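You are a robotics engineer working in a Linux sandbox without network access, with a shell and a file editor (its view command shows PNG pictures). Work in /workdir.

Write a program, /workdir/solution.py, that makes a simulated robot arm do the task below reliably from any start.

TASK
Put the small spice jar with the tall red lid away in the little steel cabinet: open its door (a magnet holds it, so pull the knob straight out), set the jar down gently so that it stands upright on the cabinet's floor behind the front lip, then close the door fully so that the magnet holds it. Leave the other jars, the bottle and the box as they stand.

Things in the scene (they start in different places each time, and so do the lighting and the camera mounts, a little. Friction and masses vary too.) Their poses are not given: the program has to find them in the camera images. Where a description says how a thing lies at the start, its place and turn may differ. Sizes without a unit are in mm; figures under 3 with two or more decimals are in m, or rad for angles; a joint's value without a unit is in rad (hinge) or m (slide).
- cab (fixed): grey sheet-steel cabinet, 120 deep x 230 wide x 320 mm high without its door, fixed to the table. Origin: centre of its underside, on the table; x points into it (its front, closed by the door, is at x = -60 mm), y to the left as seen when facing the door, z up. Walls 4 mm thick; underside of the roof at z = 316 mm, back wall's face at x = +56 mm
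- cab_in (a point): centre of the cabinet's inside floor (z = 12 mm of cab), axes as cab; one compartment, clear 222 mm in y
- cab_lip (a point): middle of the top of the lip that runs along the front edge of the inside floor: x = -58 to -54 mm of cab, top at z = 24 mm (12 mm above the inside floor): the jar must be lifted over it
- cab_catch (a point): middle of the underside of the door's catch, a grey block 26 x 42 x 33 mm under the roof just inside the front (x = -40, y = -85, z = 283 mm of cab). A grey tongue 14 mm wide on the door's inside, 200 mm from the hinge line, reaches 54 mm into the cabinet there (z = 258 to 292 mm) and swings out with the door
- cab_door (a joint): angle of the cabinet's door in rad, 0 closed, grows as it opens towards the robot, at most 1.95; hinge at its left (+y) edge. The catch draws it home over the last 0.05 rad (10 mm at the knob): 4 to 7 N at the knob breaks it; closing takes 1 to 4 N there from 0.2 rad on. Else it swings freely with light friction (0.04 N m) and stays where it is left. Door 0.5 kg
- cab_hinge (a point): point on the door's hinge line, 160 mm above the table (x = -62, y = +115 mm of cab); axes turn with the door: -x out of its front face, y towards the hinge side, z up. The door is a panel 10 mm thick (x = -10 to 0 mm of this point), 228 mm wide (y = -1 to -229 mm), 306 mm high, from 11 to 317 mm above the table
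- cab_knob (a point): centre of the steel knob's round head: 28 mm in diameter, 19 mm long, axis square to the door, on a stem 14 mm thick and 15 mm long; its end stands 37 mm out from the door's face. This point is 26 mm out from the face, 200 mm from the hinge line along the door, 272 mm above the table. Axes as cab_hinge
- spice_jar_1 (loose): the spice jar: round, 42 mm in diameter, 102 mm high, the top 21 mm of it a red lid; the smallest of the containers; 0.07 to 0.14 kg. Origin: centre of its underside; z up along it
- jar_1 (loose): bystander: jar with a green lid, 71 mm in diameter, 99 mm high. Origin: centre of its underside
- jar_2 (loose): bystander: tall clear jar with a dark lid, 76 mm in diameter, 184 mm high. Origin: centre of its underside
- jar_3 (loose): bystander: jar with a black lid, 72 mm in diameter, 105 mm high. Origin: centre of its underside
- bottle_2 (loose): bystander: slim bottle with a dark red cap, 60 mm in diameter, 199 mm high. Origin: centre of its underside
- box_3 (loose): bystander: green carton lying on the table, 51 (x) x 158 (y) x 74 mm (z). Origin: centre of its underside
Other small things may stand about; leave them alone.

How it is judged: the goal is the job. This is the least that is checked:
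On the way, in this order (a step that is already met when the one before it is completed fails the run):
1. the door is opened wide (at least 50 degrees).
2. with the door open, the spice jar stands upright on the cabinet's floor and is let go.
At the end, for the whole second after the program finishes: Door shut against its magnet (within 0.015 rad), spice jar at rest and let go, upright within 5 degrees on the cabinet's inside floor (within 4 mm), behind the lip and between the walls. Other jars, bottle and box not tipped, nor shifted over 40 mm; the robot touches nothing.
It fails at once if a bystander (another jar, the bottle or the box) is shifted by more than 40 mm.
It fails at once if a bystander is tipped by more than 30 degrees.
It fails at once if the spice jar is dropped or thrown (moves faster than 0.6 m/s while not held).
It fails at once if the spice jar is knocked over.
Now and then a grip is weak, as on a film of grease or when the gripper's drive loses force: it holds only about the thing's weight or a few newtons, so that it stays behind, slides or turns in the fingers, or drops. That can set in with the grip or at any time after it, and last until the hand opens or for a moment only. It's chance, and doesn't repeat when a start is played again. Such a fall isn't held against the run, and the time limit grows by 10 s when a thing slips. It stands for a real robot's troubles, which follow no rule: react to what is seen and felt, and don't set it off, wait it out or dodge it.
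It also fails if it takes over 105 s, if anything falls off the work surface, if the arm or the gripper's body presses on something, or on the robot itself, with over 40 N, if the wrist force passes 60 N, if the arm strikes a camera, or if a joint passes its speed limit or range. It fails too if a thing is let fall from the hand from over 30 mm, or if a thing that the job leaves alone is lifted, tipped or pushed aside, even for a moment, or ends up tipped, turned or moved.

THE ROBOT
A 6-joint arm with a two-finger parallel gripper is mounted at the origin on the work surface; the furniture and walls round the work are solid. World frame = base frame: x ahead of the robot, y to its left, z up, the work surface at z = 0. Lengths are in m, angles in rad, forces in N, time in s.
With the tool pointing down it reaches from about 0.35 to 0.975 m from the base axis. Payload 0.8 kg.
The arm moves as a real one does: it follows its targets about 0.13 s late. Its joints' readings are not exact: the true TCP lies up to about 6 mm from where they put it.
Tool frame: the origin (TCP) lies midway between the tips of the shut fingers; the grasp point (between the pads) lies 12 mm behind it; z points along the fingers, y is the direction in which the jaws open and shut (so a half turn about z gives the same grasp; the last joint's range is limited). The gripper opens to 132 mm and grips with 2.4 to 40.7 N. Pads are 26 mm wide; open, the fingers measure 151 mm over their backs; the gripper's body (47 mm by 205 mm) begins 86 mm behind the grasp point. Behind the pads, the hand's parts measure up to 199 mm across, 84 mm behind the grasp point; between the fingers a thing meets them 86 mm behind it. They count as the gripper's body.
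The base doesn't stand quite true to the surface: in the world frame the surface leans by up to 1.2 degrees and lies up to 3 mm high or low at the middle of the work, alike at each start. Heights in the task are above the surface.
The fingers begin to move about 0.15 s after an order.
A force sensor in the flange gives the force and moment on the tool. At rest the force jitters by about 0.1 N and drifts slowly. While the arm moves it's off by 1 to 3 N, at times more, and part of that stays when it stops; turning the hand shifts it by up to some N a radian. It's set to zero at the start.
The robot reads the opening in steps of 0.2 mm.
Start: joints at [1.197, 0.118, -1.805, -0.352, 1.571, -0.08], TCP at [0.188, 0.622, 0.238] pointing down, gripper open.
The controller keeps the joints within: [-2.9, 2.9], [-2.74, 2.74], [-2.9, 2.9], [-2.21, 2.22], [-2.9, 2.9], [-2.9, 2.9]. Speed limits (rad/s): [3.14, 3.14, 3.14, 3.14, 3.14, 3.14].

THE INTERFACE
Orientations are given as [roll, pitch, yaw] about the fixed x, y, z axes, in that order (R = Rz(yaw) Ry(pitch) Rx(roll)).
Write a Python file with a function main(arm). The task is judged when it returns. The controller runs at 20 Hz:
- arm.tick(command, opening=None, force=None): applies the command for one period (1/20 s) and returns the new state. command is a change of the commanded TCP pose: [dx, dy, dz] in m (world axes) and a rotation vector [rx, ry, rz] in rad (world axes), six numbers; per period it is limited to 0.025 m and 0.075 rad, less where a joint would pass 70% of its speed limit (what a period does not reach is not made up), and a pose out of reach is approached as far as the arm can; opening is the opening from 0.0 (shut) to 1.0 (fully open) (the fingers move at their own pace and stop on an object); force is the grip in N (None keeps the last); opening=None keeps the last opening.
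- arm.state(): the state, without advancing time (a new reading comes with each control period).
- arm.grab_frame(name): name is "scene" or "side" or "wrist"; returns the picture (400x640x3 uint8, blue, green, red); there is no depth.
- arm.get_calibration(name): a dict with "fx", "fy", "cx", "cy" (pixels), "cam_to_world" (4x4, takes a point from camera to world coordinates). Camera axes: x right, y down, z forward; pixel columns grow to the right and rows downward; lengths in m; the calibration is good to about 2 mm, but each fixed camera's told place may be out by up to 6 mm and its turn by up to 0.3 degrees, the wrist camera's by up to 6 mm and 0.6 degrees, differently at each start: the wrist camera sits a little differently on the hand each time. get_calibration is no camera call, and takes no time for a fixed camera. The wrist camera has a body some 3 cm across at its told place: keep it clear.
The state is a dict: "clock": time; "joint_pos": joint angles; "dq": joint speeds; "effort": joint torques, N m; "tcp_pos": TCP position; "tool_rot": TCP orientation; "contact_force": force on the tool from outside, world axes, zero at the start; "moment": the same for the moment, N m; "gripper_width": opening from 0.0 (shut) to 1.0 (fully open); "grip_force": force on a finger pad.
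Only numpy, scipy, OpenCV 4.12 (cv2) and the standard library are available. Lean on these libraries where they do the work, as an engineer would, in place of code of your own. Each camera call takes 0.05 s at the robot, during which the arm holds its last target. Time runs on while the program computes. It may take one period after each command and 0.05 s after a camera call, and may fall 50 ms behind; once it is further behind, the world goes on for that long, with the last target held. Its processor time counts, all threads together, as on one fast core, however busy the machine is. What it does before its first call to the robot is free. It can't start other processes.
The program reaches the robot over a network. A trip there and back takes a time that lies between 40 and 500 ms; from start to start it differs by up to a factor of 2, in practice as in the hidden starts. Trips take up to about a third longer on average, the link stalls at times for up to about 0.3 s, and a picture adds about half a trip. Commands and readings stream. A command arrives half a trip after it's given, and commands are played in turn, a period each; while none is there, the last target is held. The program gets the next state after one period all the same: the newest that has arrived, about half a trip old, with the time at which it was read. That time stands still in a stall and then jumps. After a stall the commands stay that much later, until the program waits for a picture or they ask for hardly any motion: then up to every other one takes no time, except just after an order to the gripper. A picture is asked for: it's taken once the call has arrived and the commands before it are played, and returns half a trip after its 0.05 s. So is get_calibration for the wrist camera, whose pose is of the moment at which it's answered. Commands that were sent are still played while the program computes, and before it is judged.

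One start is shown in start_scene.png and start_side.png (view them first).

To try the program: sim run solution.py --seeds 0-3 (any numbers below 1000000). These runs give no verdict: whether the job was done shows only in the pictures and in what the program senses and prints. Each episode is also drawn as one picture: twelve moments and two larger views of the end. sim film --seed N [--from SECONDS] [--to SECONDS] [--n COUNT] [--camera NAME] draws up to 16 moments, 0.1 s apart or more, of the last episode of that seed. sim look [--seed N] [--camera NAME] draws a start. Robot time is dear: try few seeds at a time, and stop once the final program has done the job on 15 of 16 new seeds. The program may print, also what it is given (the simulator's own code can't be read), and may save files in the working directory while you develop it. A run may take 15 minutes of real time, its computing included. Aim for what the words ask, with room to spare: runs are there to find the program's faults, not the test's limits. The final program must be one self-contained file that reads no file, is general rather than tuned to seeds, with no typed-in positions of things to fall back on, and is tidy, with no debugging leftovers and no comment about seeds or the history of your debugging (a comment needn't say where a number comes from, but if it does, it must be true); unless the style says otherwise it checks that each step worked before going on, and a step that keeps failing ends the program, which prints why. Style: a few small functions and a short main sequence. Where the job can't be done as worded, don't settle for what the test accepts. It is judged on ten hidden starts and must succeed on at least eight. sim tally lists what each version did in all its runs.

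```bash
cd /workdir; ls -la; sim --help; nproc; python3 -V
```

View /workdir/start_scene.png

View /workdir/start_side.png

```text
total 836
drwxr-xr-x  3 agent agent   4096 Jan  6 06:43 .
drwxr-xr-x 23 root  root    4096 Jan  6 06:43 ..
drwxr-xr-x  2 agent agent   4096 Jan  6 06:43 pics
-rw-r--r--  1 agent agent 410451 Jan  1  1970 start_scene.png
-rw-r--r--  1 agent agent 427039 Jan  1  1970 start_side.png
usage: sim [-h] {run,look,film,tally} ...

positional arguments:
  {run,look,film,tally}

options:
  -h, --help            show this help message and exit
4
Python 3.13.15
```

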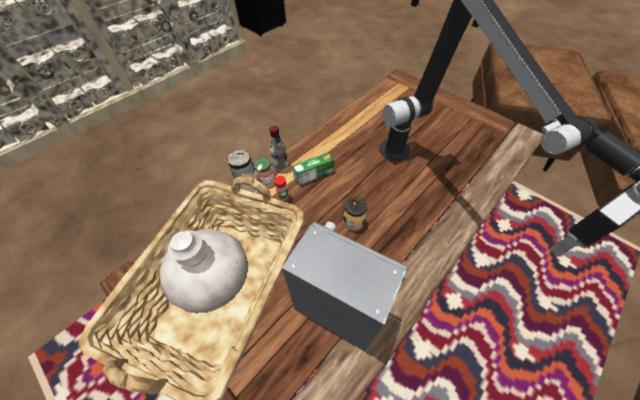

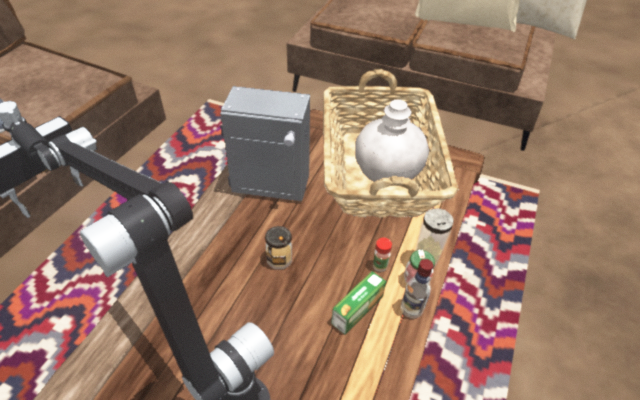

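```bash
cd /workdir; for c in run look film tally; do sim $c --help; done; ls pics; for s in 0 1 2 3; do sim look --seed $s; done; ls pics
```

```text
usage: sim run [-h] [--seeds SEEDS] [--film] program

positional arguments:
  program

options:
  -h, --help     show this help message and exit
  --seeds SEEDS
  --film
usage: sim look [-h] [--seed SEED] [--camera CAMERA]

options:
  -h, --help       show this help message and exit
  --seed SEED
  --camera CAMERA
usage: sim film [-h] [--seed SEED] [--from START] [--to STOP] [--n N]
                [--camera CAMERA]

options:
  -h, --help       show this help message and exit
  --seed SEED
  --from START
  --to STOP
  --n N
  --camera CAMERA
usage: sim tally [-h] [program]

positional arguments:
  program

options:
  -h, --help  show this help message and exit
picture: /workdir/pics/look_1.png
picture: /workdir/pics/look_2.png
picture: /workdir/pics/look_3.png
picture: /workdir/pics/look_4.png
look_1.png
look_2.png
look_3.png
look_4.png
```

View /workdir/pics/look_1.png

View /workdir/pics/look_2.png

View /workdir/pics/look_3.png

View /workdir/pics/look_4.png

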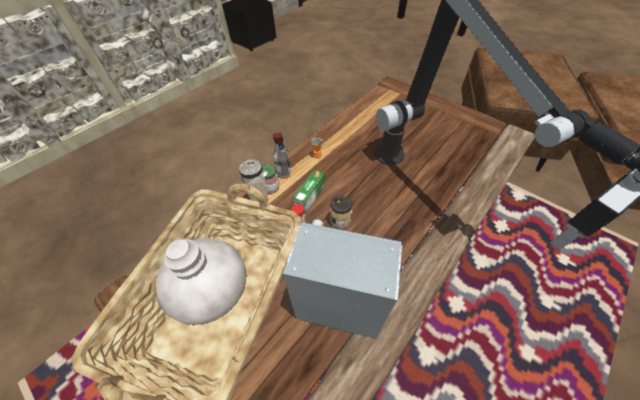

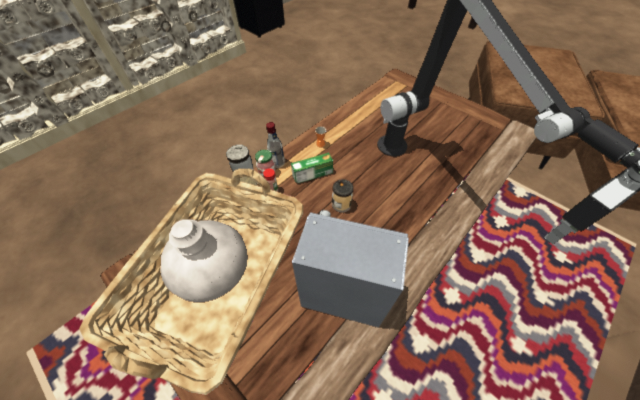

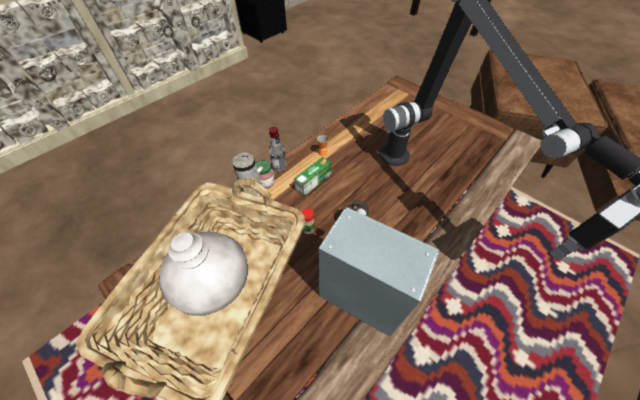

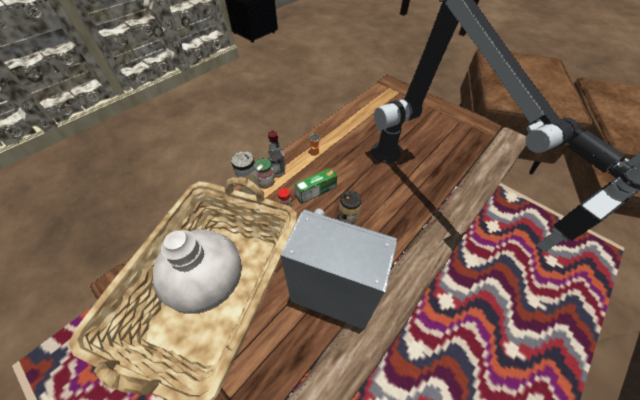

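```bash
cd /workdir; mkdir -p d; cat > probe.py <<'E'
import numpy as np, cv2, pickle, time
from scipy.spatial.transform import Rotation as Rot
np.set_printoptions(precision=4,suppress=True)
def main(arm):
    s=arm.state(); print(s)
    D={'s':s}
    for n in ['scene','side','wrist']:
        D[n]=(arm.grab_frame(n),arm.get_calibration(n)); print(n,D[n][1], arm.state()['clock'])
    log=[]
    def go(c,n,**k):
        for i in range(n): log.append((c,arm.tick(c,**k)))
    go([0,0,.012,0,0,0],20); go([0]*6,15)
    go([.01,-.012,0,0,0,0],25); go([0]*6,15)
    go([0,0,0,0,-.03,0],20); go([0]*6,15)
    go([0,0,0,0,0,-.03],20); go([0]*6,15,opening=0.3)
    go([0,0,0,.02,0,0],20); go([0]*6,15)
    D['log']=log
    for n in ['scene','side','wrist']:
        D[n+'2']=(arm.grab_frame(n),arm.get_calibration(n))
    D['s2']=arm.state(); print(D['s2'],D['wrist2'][1])
    pickle.dump(D,open('d/probe.pk','wb'))
E
sim run probe.py --seeds 0; ls d pics
```

```text
seed 0: ran (11.71 s)
  peaks (forces smoothed over 0.04 s; joint_speed as a share of its limit): {'wrist_N': 4.41, 'joint_speed': 0.44}
  printed:
    {'clock': 0.0, 'joint_pos': array([ 1.2   ,  0.1182, -1.8055, -0.337 ,  1.5759, -0.0801]), 'dq': array([ 0.0015, -0.0028,  0.0025, -0.0037, -0.0025, -0.002 ]), 'effort': array([ -0.0639, -19.0254,  15.1302,  -1.7878,  -0.0041,   0.0029]), 'tcp_pos': array([0.184 , 0.6196, 0.2354]), 'tool_rot': array([-3.1352,  0.0155,  1.2801]), 'contact_force': array([0., 0., 0.]), 'moment': array([-0.    , -0.0004,  0.0003]), 'grip_force': 0.0, 'gripper_width': 0.9996977482242707}
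    scene {'fx': 291.71279388668813, 'fy': 291.71279388668813, 'cx': 321.71888387187204, 'cy': 200.23458363476513, 'cam_to_world': array([[-0.647 ,  0.6036, -0.4658,  0.8915],
           [ 0.7624,  0.5043, -0.4055,  0.3969],
           [-0.0098, -0.6175, -0.7865,  0.8785],
           [ 0.    ,  0.    ,  0.    ,  1.    ]])} 0.1417
    side {'fx': 500.5437267755606, 'fy': 500.5437267755606, 'cx': 313.5739422485264, 'cy': 198.59720530489437, 'cam_to_world': array([[ 0.3469, -0.6783,  0.6478, -0.3637],
           [-0.9378, -0.24  ,  0.2509, -0.2947],
           [-0.0147, -0.6945, -0.7193,  1.125 ],
           [ 0.    ,  0.    ,  0.    ,  1.    ]])} 0.3667
    wrist {'fx': 354.3072840182373, 'fy': 354.3072840182373, 'cx': 319.14152806038584, 'cy': 197.32588408196148, 'cam_to_world': array([[ 0.9582, -0.2707, -0.0928,  0.1979],
           [-0.2861, -0.9138, -0.2883,  0.7055],
           [-0.0068,  0.3028, -0.953 ,  0.4014],
           [ 0.    ,  0.    ,  0.    ,  1.    ]])} 0.6667
    {'clock': 10.3583, 'joint_pos': array([ 0.6483, -0.3812, -1.9181, -0.3795,  1.3082,  0.0166]), 'dq': array([-0.0002, -0.0012,  0.0007, -0.0021,  0.0019,  0.0015]), 'effort': array([-1.5059, -8.8554,  8.1725, -2.7755, -0.0675, -0.0704]), 'tcp_pos': array([0.4385, 0.3218, 0.4785]), 'tool_rot': array([ 2.8861, -0.4177,  0.6308]), 'contact_force': array([ 2.8023, -2.2538,  2.5235]), 'moment': array([-0.0681,  0.144 , -0.0557]), 'grip_force': 0.0, 'gripper_width': 0.3006498413178177} {'fx': 354.3072840182373, 'fy': 354.3072840182373, 'cx': 319.14152806038584, 'cy': 197.32588408196148, 'cam_to_world': array([[ 0.4886, -0.8409,  0.2325,  0.4165],
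           [-0.8414, -0.5247, -0.1293,  0.3727],
           [ 0.2307, -0.1325, -0.964 ,  0.6567],
           [ 0.    ,  0.    ,  0.    ,  1.    ]])}
seed 0 drawn, picture: /workdir/pics/film_1_0.png
1 run
d:
probe.pk

pics:
film_1_0.png
look_1.png
look_2.png
look_3.png
look_4.png
```

```bash
cd /workdir; cat > a1.py <<'E'
import numpy as np, cv2, pickle
from scipy.spatial.transform import Rotation as Rot
from scipy.optimize import least_squares
np.set_printoptions(precision=4,suppress=True,linewidth=160)
D=pickle.load(open('d/probe.pk','rb'))
cv2.imwrite('d/v.png',np.vstack([np.hstack([D[n+k][0] for n in ['scene','side','wrist']]) for k in ['','2']]))
for s,c in [(D['s'],D['wrist'][1]),(D['s2'],D['wrist2'][1])]:
    T=np.eye(4);T[:3,:3]=Rot.from_euler('xyz',s['tool_rot']).as_matrix();T[:3,3]=s['tcp_pos']
    print(np.linalg.inv(T)@c['cam_to_world'])
for c,s in D['log'][:75]: print(s['clock'],c[:3],s['tcp_pos'],s['tool_rot'],s['contact_force'])
def fk(p,q):
    h,a1,a2,d4,d5,d6=p[:6]
    R=Rot.from_rotvec([0,0,q[0]]).as_matrix(); P=np.array([0,0,h])
    R=R@Rot.from_rotvec([0,q[1],0]).as_matrix(); P=P+R@[0,0,a1]
    R=R@Rot.from_rotvec([0,-q[2],0]).as_matrix(); P=P+R@[0,d4,a2]
    R=R@Rot.from_rotvec([0,q[3],0]).as_matrix(); P=P+R@[0,0,d5]
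    return R,P
for c,s in D['log'][::12]:
    R,P=fk([0]*6,s['joint_pos']); print(s['joint_pos'],'\n',R.T@Rot.from_euler('xyz',s['tool_rot']).as_matrix())
E
python3 a1.py
```

View /workdir/d/v.png

View /workdir/pics/film_1_0.png

```text
[[ 0.0007 -0.9576 -0.2881  0.0837]
 [ 1.      0.0008 -0.0002 -0.0124]
 [ 0.0004 -0.2881  0.9576 -0.1672]
 [ 0.      0.      0.      1.    ]]
[[ 0.0007 -0.9573 -0.2891  0.0836]
 [ 1.      0.0008 -0.0004 -0.0124]
 [ 0.0006 -0.2891  0.9573 -0.1664]
 [ 0.      0.      0.      1.    ]]
0.7167 [0, 0, 0.012] [0.1841 0.6199 0.2361] [-3.1354  0.0144  1.2801] [-0.2056 -0.3299 -0.1199]
0.7583 [0, 0, 0.012] [0.1841 0.6199 0.2361] [-3.1354  0.0144  1.2801] [-0.1946 -0.2173 -0.0694]
0.825 [0, 0, 0.012] [0.1842 0.6199 0.2361] [-3.1355  0.0144  1.2801] [-0.225  -0.2855 -0.2939]
0.875 [0, 0, 0.012] [0.1838 0.619  0.2368] [-3.1349  0.0182  1.28  ] [-0.1911  0.219  -1.6883]
0.9083 [0, 0, 0.012] [0.1837 0.6182 0.2394] [-3.1353  0.0215  1.28  ] [-0.2949 -0.6753 -2.8947]
0.9583 [0, 0, 0.012] [0.1838 0.6185 0.2485] [-3.1358  0.0207  1.2801] [-1.1844 -0.6351 -2.0175]
1.0167 [0, 0, 0.012] [0.1846 0.6207 0.2641] [-3.1363  0.0119  1.2801] [ 0.9146  0.3815 -0.4711]
1.0583 [0, 0, 0.012] [0.1849 0.6215 0.2752] [-3.1364  0.008   1.2801] [-0.4035  1.0873  0.1657]
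1.1167 [0, 0, 0.012] [0.1849 0.6214 0.2889] [-3.1367  0.008   1.2802] [-0.913   0.9188 -0.3699]
1.1667 [0, 0, 0.012] [0.1847 0.6211 0.3001] [-3.1363  0.0093  1.2802] [ 0.1396  0.1326 -1.2587]
1.2167 [0, 0, 0.012] [0.1847 0.621  0.3118] [-3.1364  0.0096  1.2802] [ 0.9877  0.5006 -1.4796]
1.2583 [0, 0, 0.012] [0.1847 0.6211 0.3219] [-3.1364  0.0092  1.2802] [-0.5079  0.2706 -0.3781]
1.325 [0, 0, 0.012] [0.1848 0.6212 0.3382] [-3.1364  0.0085  1.2802] [-1.0754  0.137  -0.5743]
1.3667 [0, 0, 0.012] [0.1848 0.6212 0.3483] [-3.1366  0.0084  1.2802] [-0.4748  2.2542 -1.1438]
1.4167 [0, 0, 0.012] [0.1847 0.6211 0.3603] [-3.1365  0.0085  1.2802] [-0.7173  0.2847 -1.398 ]
1.4667 [0, 0, 0.012] [0.1847 0.6211 0.3722] [-3.1365  0.0086  1.2802] [-0.0955  0.1982 -0.614 ]
1.5167 [0, 0, 0.012] [0.1847 0.6211 0.3842] [-3.1365  0.0087  1.2802] [ 0.2268  1.0774 -0.4871]
1.5667 [0, 0, 0.012] [0.1847 0.6211 0.3962] [-3.1364  0.0086  1.2802] [-0.9503  0.2172 -0.4416]
1.625 [0, 0, 0.012] [0.1847 0.621  0.4102] [-3.1364  0.0086  1.2802] [0.0838 1.2879 0.7357]
1.6667 [0, 0, 0.012] [0.1846 0.6207 0.4205] [-3.1366  0.0086  1.2801] [ 0.4509 -0.2467 -0.505 ]
1.725 [0, 0, 0] [0.1844 0.6203 0.4356] [-3.1365  0.0068  1.2801] [ 0.3189  1.291  -1.1386]
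1.7667 [0, 0, 0] [0.1842 0.6198 0.447 ] [-3.1369  0.0047  1.2802] [-0.4     1.6539 -1.4574]
1.825 [0, 0, 0] [0.1841 0.6195 0.4633] [-3.1371  0.0004  1.2802] [-0.0333  0.3176  0.3226]
1.8583 [0, 0, 0] [0.1841 0.6199 0.4722] [-3.1372 -0.0042  1.2803] [ 0.6956 -0.8145  0.3002]
1.9167 [0, 0, 0] [0.1844 0.6201 0.4835] [-3.1387 -0.0122  1.2802] [ 0.7242 -0.1824  1.9943]
1.975 [0, 0, 0] [0.1845 0.6202 0.4863] [-3.1394 -0.0121  1.2805] [-0.01   -0.0148  1.2424]
2.025 [0, 0, 0] [0.1842 0.6199 0.4833] [-3.1393 -0.0044  1.2809] [ 0.2537  0.581  -0.3609]
2.0583 [0, 0, 0] [0.1841 0.6198 0.4807] [-3.1392  0.0011  1.2811] [-0.0969  0.0349 -0.7059]
2.125 [0, 0, 0] [0.1844 0.6208 0.4791] [-3.139   0.0031  1.2813] [-0.747   0.3718 -0.8728]
2.1667 [0, 0, 0] [0.1848 0.6212 0.4797] [-3.1401  0.0015  1.2812] [-0.4125  0.3219 -0.1836]
2.2167 [0, 0, 0] [0.1851 0.6213 0.4796] [-3.1402  0.0016  1.2809] [-0.8303  0.0251  0.2251]
2.2583 [0, 0, 0] [0.1853 0.6212 0.4785] [-3.1404  0.0037  1.2806] [-0.2369  0.2089  0.1319]
2.325 [0, 0, 0] [0.1858 0.6215 0.4775] [-3.14    0.0048  1.28  ] [-0.3104  0.2657 -0.3727]
2.375 [0, 0, 0] [0.1866 0.6218 0.4779] [-3.141   0.003   1.2793] [-0.7142 -0.1894 -0.3127]
2.4167 [0, 0, 0] [0.1871 0.6219 0.4783] [-3.1413  0.0017  1.2787] [-0.3355  0.0591 -0.4516]
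2.475 [0.01, -0.012, 0] [0.1874 0.6219 0.4781] [-3.1411  0.0019  1.2783] [-0.4686  0.0491 -0.4653]
2.525 [0.01, -0.012, 0] [0.1876 0.6218 0.4777] [-3.141   0.0025  1.2779] [-0.4735 -0.1701 -0.3229]
2.5667 [0.01, -0.012, 0] [0.1878 0.6219 0.4777] [-3.1412  0.0023  1.2776] [ 0.0241 -0.1545 -0.0974]
2.625 [0.01, -0.012, 0] [0.1881 0.622  0.4781] [-3.1365  0.0005  1.2776] [-1.2706  0.6942 -0.2905]
2.6667 [0.01, -0.012, 0] [0.1913 0.6188 0.478 ] [-3.1319 -0.001   1.2803] [-2.5032  2.898  -0.0773]
2.725 [0.01, -0.012, 0] [0.2042 0.6063 0.4776] [3.1405 0.0026 1.2795] [ 0.346   1.1347 -2.3044]
2.7667 [0.01, -0.012, 0] [0.2137 0.597  0.4782] [3.1391 0.0014 1.2768] [ 1.1314  2.6041 -1.497 ]
2.8167 [0.01, -0.012, 0] [0.2243 0.5851 0.4789] [3.1391 0.0006 1.275 ] [ 0.214   0.6898 -0.0172]
2.875 [0.01, -0.012, 0] [0.2363 0.5711 0.4796] [ 3.1388 -0.0004  1.2742] [ 0.3512 -0.2333 -0.2185]
2.9167 [0.01, -0.012, 0] [0.2445 0.5611 0.4798] [ 3.1394 -0.0009  1.2741] [ 0.9482  0.6529 -0.4397]
2.9667 [0.01, -0.012, 0] [0.2546 0.5492 0.4799] [ 3.1396 -0.0015  1.2738] [0.1887 1.0803 0.7948]
3.025 [0.01, -0.012, 0] [0.2665 0.5351 0.4802] [ 3.1392 -0.0024  1.2736] [-0.3315 -1.0519  1.7014]
3.0667 [0.01, -0.012, 0] [0.275  0.5251 0.4805] [ 3.1386 -0.0032  1.2735] [-0.4135  0.9471  0.3206]
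3.1167 [0.01, -0.012, 0] [0.2851 0.5132 0.4808] [ 3.1385 -0.0043  1.2734] [ 0.3629  0.4324 -0.5975]
3.175 [0.01, -0.012, 0] [0.2969 0.499  0.481 ] [ 3.1381 -0.0043  1.2733] [-0.8873  0.0503 -0.8614]
3.2083 [0.01, -0.012, 0] [0.3035 0.4909 0.481 ] [ 3.1381 -0.0043  1.2733] [-0.7243 -0.5875 -0.1859]
3.2583 [0.01, -0.012, 0] [0.3135 0.4788 0.481 ] [ 3.138  -0.0042  1.2733] [0.5448 0.802  0.147 ]
3.3167 [0.01, -0.012, 0] [0.3252 0.4646 0.4811] [ 3.1378 -0.0042  1.2733] [ 0.7185 -1.5321 -0.0684]
3.3667 [0.01, -0.012, 0] [0.3352 0.4525 0.4812] [ 3.1376 -0.0042  1.2732] [-0.4101 -1.0725 -0.1934]
3.425 [0.01, -0.012, 0] [0.3469 0.4384 0.4813] [ 3.1374 -0.0042  1.2732] [-0.9273  0.1126  0.6402]
3.475 [0.01, -0.012, 0] [0.3569 0.4263 0.4813] [ 3.1373 -0.0041  1.2732] [-0.1052  0.5028 -0.7345]
3.5167 [0.01, -0.012, 0] [0.3652 0.4162 0.4813] [ 3.1372 -0.0041  1.2732] [ 0.287   0.9323 -1.0986]
3.575 [0.01, -0.012, 0] [0.3769 0.402  0.4814] [ 3.137  -0.004   1.2732] [ 0.0648 -0.1603 -0.4334]
3.6167 [0.01, -0.012, 0] [0.3852 0.3919 0.4814] [ 3.1368 -0.0039  1.2732] [-0.849  -0.0819 -1.3485]
3.675 [0.01, -0.012, 0] [0.3969 0.3778 0.4814] [ 3.1367 -0.0038  1.2732] [-1.3365 -0.0249 -0.2526]
3.7083 [0, 0, 0] [0.4035 0.3697 0.4815] [ 3.1366 -0.0037  1.2732] [-0.3553 -0.8643 -0.0516]
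3.7667 [0, 0, 0] [0.4152 0.3556 0.4815] [ 3.1365 -0.0036  1.2732] [-0.0323 -0.4465  0.4606]
3.8083 [0, 0, 0] [0.4235 0.3455 0.4815] [ 3.1364 -0.0034  1.2732] [ 0.3331 -0.0998 -0.9381]
3.8667 [0, 0, 0] [0.4348 0.3311 0.4814] [ 3.1361 -0.0029  1.2712] [ 0.7497  0.7763 -0.787 ]
3.9167 [0, 0, 0] [0.4445 0.3178 0.4813] [3.1254 0.0068 1.2614] [ 1.7984 -1.1964 -1.766 ]
3.975 [0, 0, 0] [0.445  0.3162 0.4811] [3.1302 0.0041 1.2547] [-0.1118 -1.7817 -0.4418]
4.025 [0, 0, 0] [0.4406 0.3236 0.4809] [-3.1369 -0.0108  1.2676] [-0.4907  2.195   0.3502]
4.0583 [0, 0, 0] [0.4404 0.3222 0.4802] [3.1313 0.0049 1.2763] [ 0.3695 -0.4245  0.7978]
4.1167 [0, 0, 0] [0.4366 0.3273 0.4794] [-3.1279 -0.0143  1.2851] [-1.375   1.8266 -0.0023]
4.1667 [0, 0, 0] [0.4409 0.3199 0.4791] [3.127  0.0119 1.2762] [ 0.4503 -2.9186 -0.4395]
4.2167 [0, 0, 0] [0.4389 0.3231 0.479 ] [-3.136  -0.0063  1.2711] [ 0.1495 -0.0972  0.7464]
4.275 [0, 0, 0] [0.4408 0.3197 0.4789] [3.1364 0.0033 1.2686] [0.2992 0.1208 0.6788]
4.3167 [0, 0, 0] [0.441  0.3188 0.4787] [3.1366 0.0039 1.2688] [-0.1544  0.2245 -0.3201]
4.3667 [0, 0, 0] [0.44   0.3209 0.4788] [-3.1351 -0.0068  1.2668] [-0.6989  0.9625 -0.4673]
4.4167 [0, 0, 0] [0.4414 0.318  0.4786] [3.1373 0.0034 1.2678] [-0.7041  0.7464 -0.0615]
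[ 1.2     0.118  -1.8046 -0.337   1.5758 -0.0801] 
 [[-0.0004  0.005   1.    ]
 [ 0.08   -0.9968  0.005 ]
 [ 0.9968  0.08    0.    ]]
[ 1.2001  0.0605 -1.6419 -0.1228  1.5753 -0.0801] 
 [[-0.0004  0.0045  1.    ]
 [ 0.08   -0.9968  0.0045]
 [ 0.9968  0.08   -0.    ]]
[ 1.2001  0.0538 -1.3421  0.163   1.5747 -0.0801] 
 [[-0.0003  0.0039  1.    ]
 [ 0.08   -0.9968  0.0039]
 [ 0.9968  0.08    0.    ]]
[ 1.1978  0.0665 -1.336   0.1708  1.5712 -0.0801] 
 [[-0.      0.0004  1.    ]
 [ 0.08   -0.9968  0.0004]
 [ 0.9968  0.08    0.    ]]
[ 0.976  -0.0838 -1.4812  0.1684  1.5691 -0.2974] 
 [[ 0.0005 -0.0016  1.    ]
 [ 0.2931 -0.9561 -0.0017]
 [ 0.9561  0.2931 -0.    ]]
[ 0.6477 -0.1767 -1.5617  0.1799  1.5689 -0.6255] 
 [[ 0.0011 -0.0015  1.    ]
 [ 0.5855 -0.8107 -0.0019]
 [ 0.8107  0.5855  0.    ]]
[ 0.5333 -0.1815 -1.5697  0.1821  1.5644 -0.7356] 
 [[ 0.0043 -0.0047  1.    ]
 [ 0.671  -0.7414 -0.0064]
 [ 0.7415  0.671  -0.    ]]
[ 0.5778 -0.2582 -1.6857  0.0093  1.4909 -0.7073] 
 [[ 0.0519 -0.0607  0.9968]
 [ 0.6477 -0.7577 -0.0798]
 [ 0.7601  0.6498  0.    ]]
[ 0.6709 -0.3813 -1.9243 -0.3864  1.2728 -0.6755] 
 [[ 0.1836 -0.2291  0.9559]
 [ 0.5977 -0.746  -0.2936]
 [ 0.7804  0.6253  0.    ]]
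[ 0.6914 -0.3997 -1.9807 -0.496   1.2046 -0.6782] 
 [[ 0.2246 -0.2788  0.9337]
 [ 0.5858 -0.7271 -0.358 ]
 [ 0.7787  0.6274  0.    ]]
[ 0.7224 -0.3691 -1.9435 -0.3913  1.1087 -0.4596] 
 [[ 0.1978 -0.3996  0.8951]
 [ 0.397  -0.8022 -0.4459]
 [ 0.8962  0.4436 -0.    ]]
[ 0.7646 -0.2825 -1.8071 -0.1155  0.9981 -0.0135] 
 [[ 0.0073 -0.5418  0.8405]
 [ 0.0113 -0.8404 -0.5419]
 [ 0.9999  0.0135  0.    ]]
[ 0.7743 -0.2639 -1.7709 -0.0682  0.9845  0.0582] 
 [[-0.0322 -0.5523  0.833 ]
 [-0.0485 -0.8316 -0.5533]
 [ 0.9983 -0.0582  0.    ]]
[ 0.748  -0.303  -1.8111 -0.1829  1.0894  0.0348] 
 [[-0.0161 -0.4627  0.8864]
 [-0.0308 -0.8858 -0.463 ]
 [ 0.9994 -0.0348 -0.    ]]
[ 0.6679 -0.3727 -1.9009 -0.3646  1.2852  0.0173] 
 [[-0.0049 -0.2817  0.9595]
 [-0.0166 -0.9593 -0.2818]
 [ 0.9998 -0.0173  0.    ]]
```

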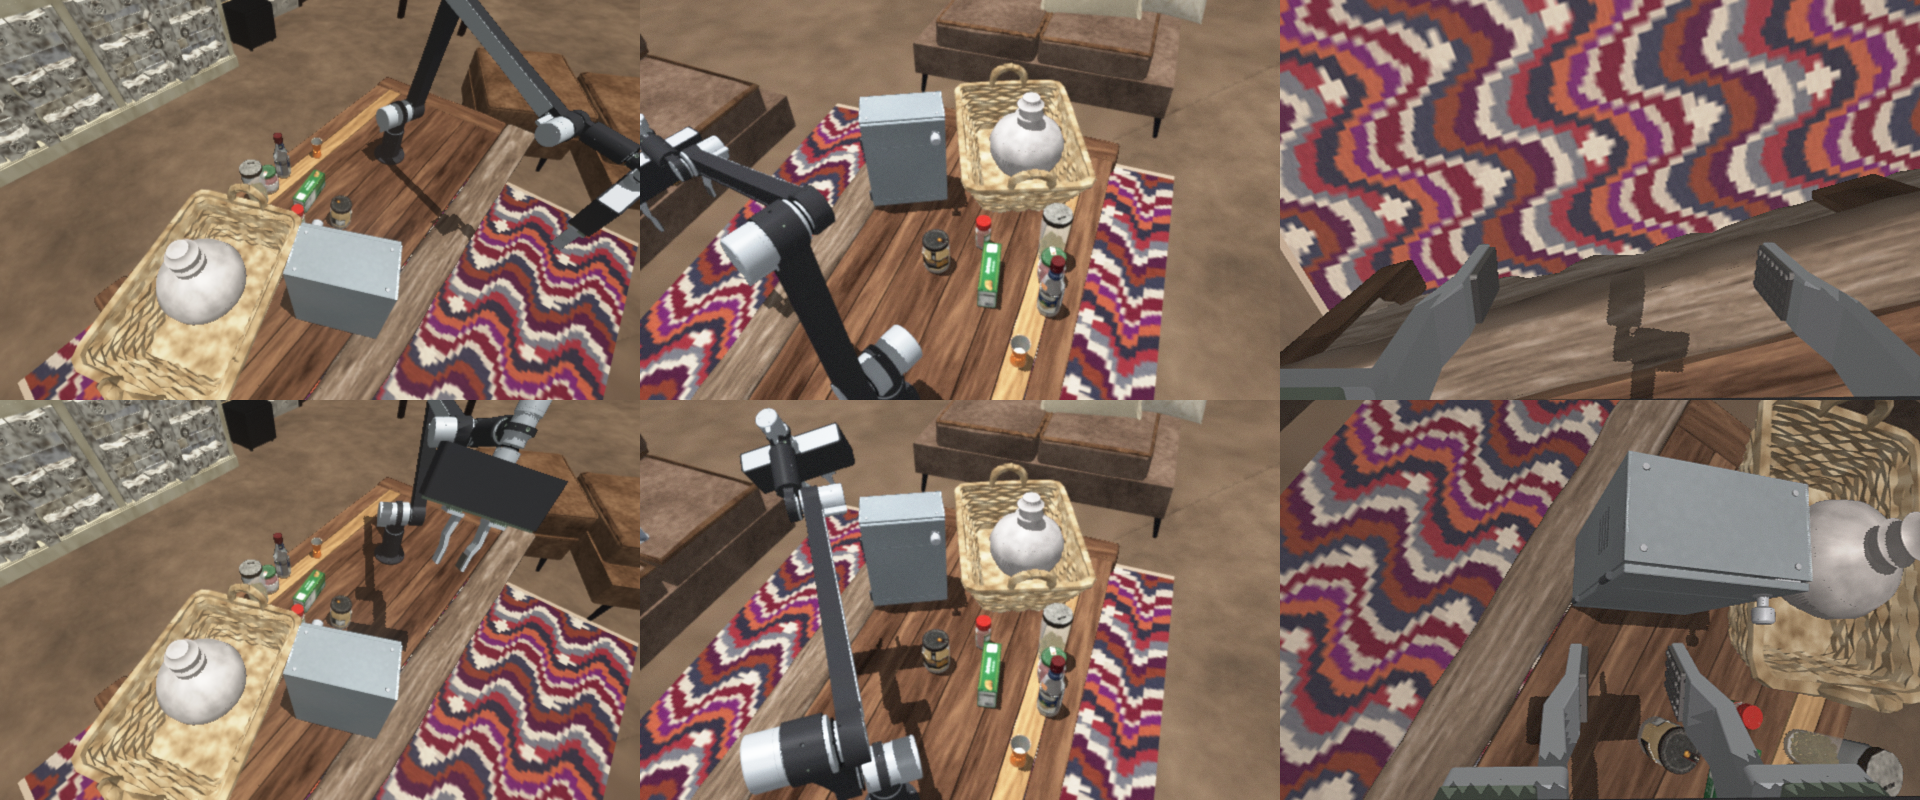

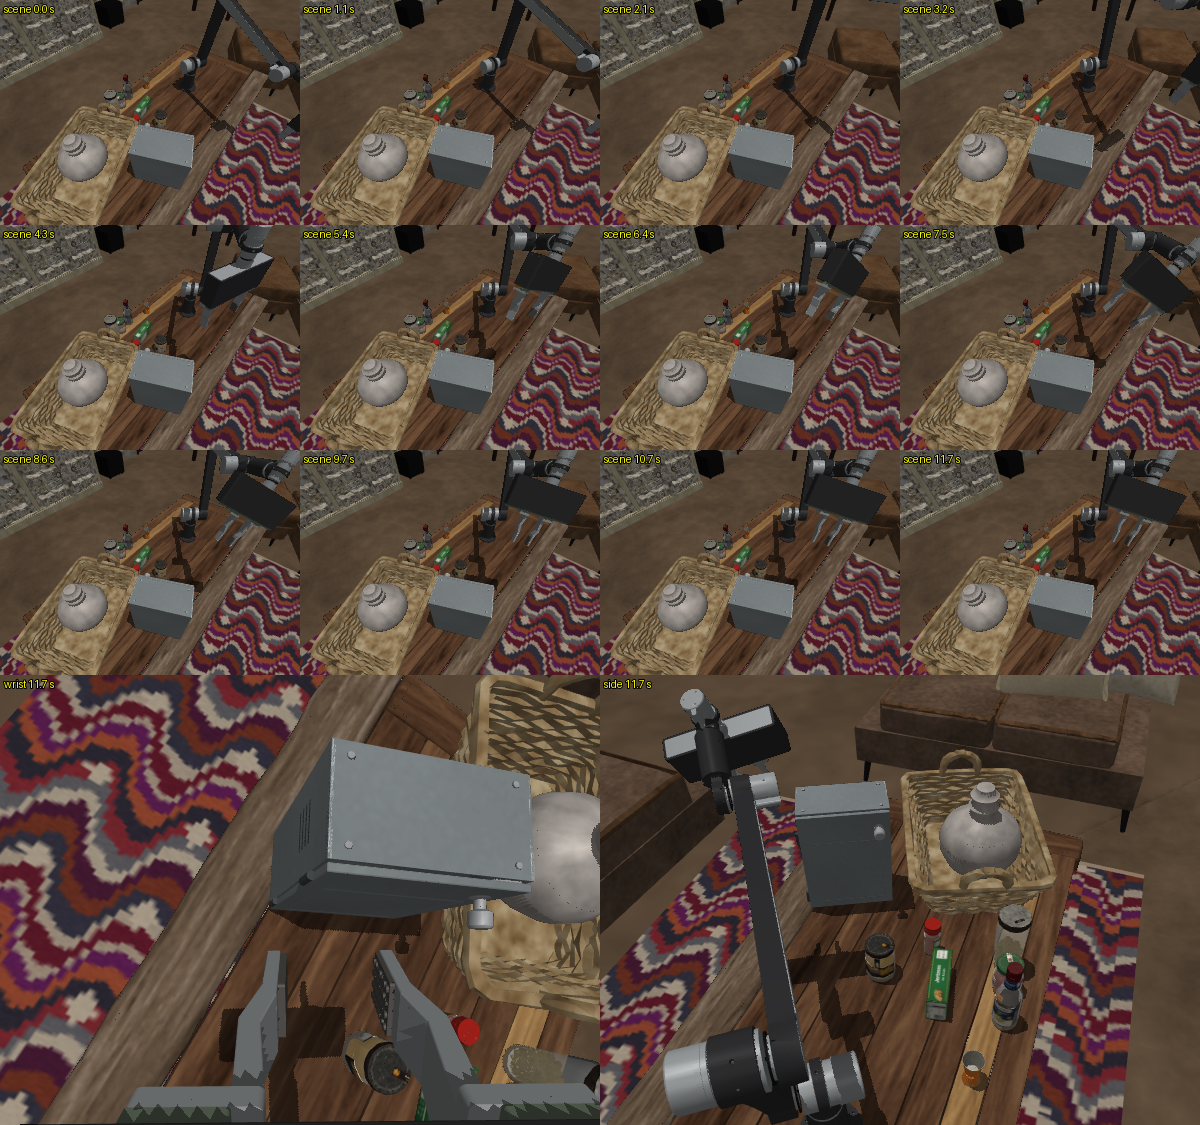

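```bash
cd /workdir; cat > a2.py <<'E'
import numpy as np, cv2, pickle
from scipy.spatial.transform import Rotation as Rot
from scipy.optimize import least_squares
np.set_printoptions(precision=4,suppress=True,linewidth=160)
D=pickle.load(open('d/probe.pk','rb'))
rv=lambda v:Rot.from_rotvec(v).as_matrix()
def fk(p,q):
    h,a1,a2,d4,d5,d6=p[:6]
    R=rv([0,0,q[0]]); P=np.array([0,0,h])
    R=R@rv([0,q[1],0]); P=P+R@[0,0,a1]
    R=R@rv([0,-q[2],0]); P=P+R@[0,d4,a2]
    R=R@rv([0,q[3],0]); P=P+R@[0,0,d5]
    R=R@rv([0,0,q[4]-np.pi/2])@np.array([[0,0,1],[0,-1,0],[1,0,0.]])@rv([0,0,-q[5]])
    return R,P+R@[0,0,d6]
def res(p): return np.concatenate([fk(p,s['joint_pos'])[1]-s['tcp_pos'] for c,s in D['log']])
r=least_squares(res,[.1,.5,.5,.1,.1,.3]); print(r.x,np.abs(r.fun).max())
s=D['s2'];print(fk(r.x,s['joint_pos'])[0].T@Rot.from_euler('xyz',s['tool_rot']).as_matrix())
E
python3 a2.py; for s in $(seq 10 33); do sim look --seed $s --camera side >/dev/null; done; ls pics
python3 -c "
import cv2,numpy as np
I=[cv2.imread(f'pics/look_{i}.png') for i in range(5,29)];print(I[0].shape)
I=[i[50:400,170:520] for i in I]
for k in range(2): cv2.imwrite(f'd/m{k}.png',cv2.resize(np.vstack([np.hstack(I[k*12+r*4:k*12+r*4+4]) for r in range(3)]),None,fx=1.3,fy=1.3))"
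```

View /workdir/d/m0.png

View /workdir/d/m1.png

```text
[0.2072 0.4255 0.4642 0.0518 0.1621 0.2313] 3.881206467326592e-11
[[ 0.9995 -0.0331  0.    ]
 [ 0.0331  0.9995  0.    ]
 [-0.     -0.      1.    ]]
film_1_0.png
look_1.png
look_10.png
look_11.png
look_12.png
look_13.png
look_14.png
look_15.png
look_16.png
look_17.png
look_18.png
look_19.png
look_2.png
look_20.png
look_21.png
look_22.png
look_23.png
look_24.png
look_25.png
look_26.png
look_27.png
look_28.png
look_3.png
look_4.png
look_5.png
look_6.png
look_7.png
look_8.png
look_9.png
(400, 640, 3)
```

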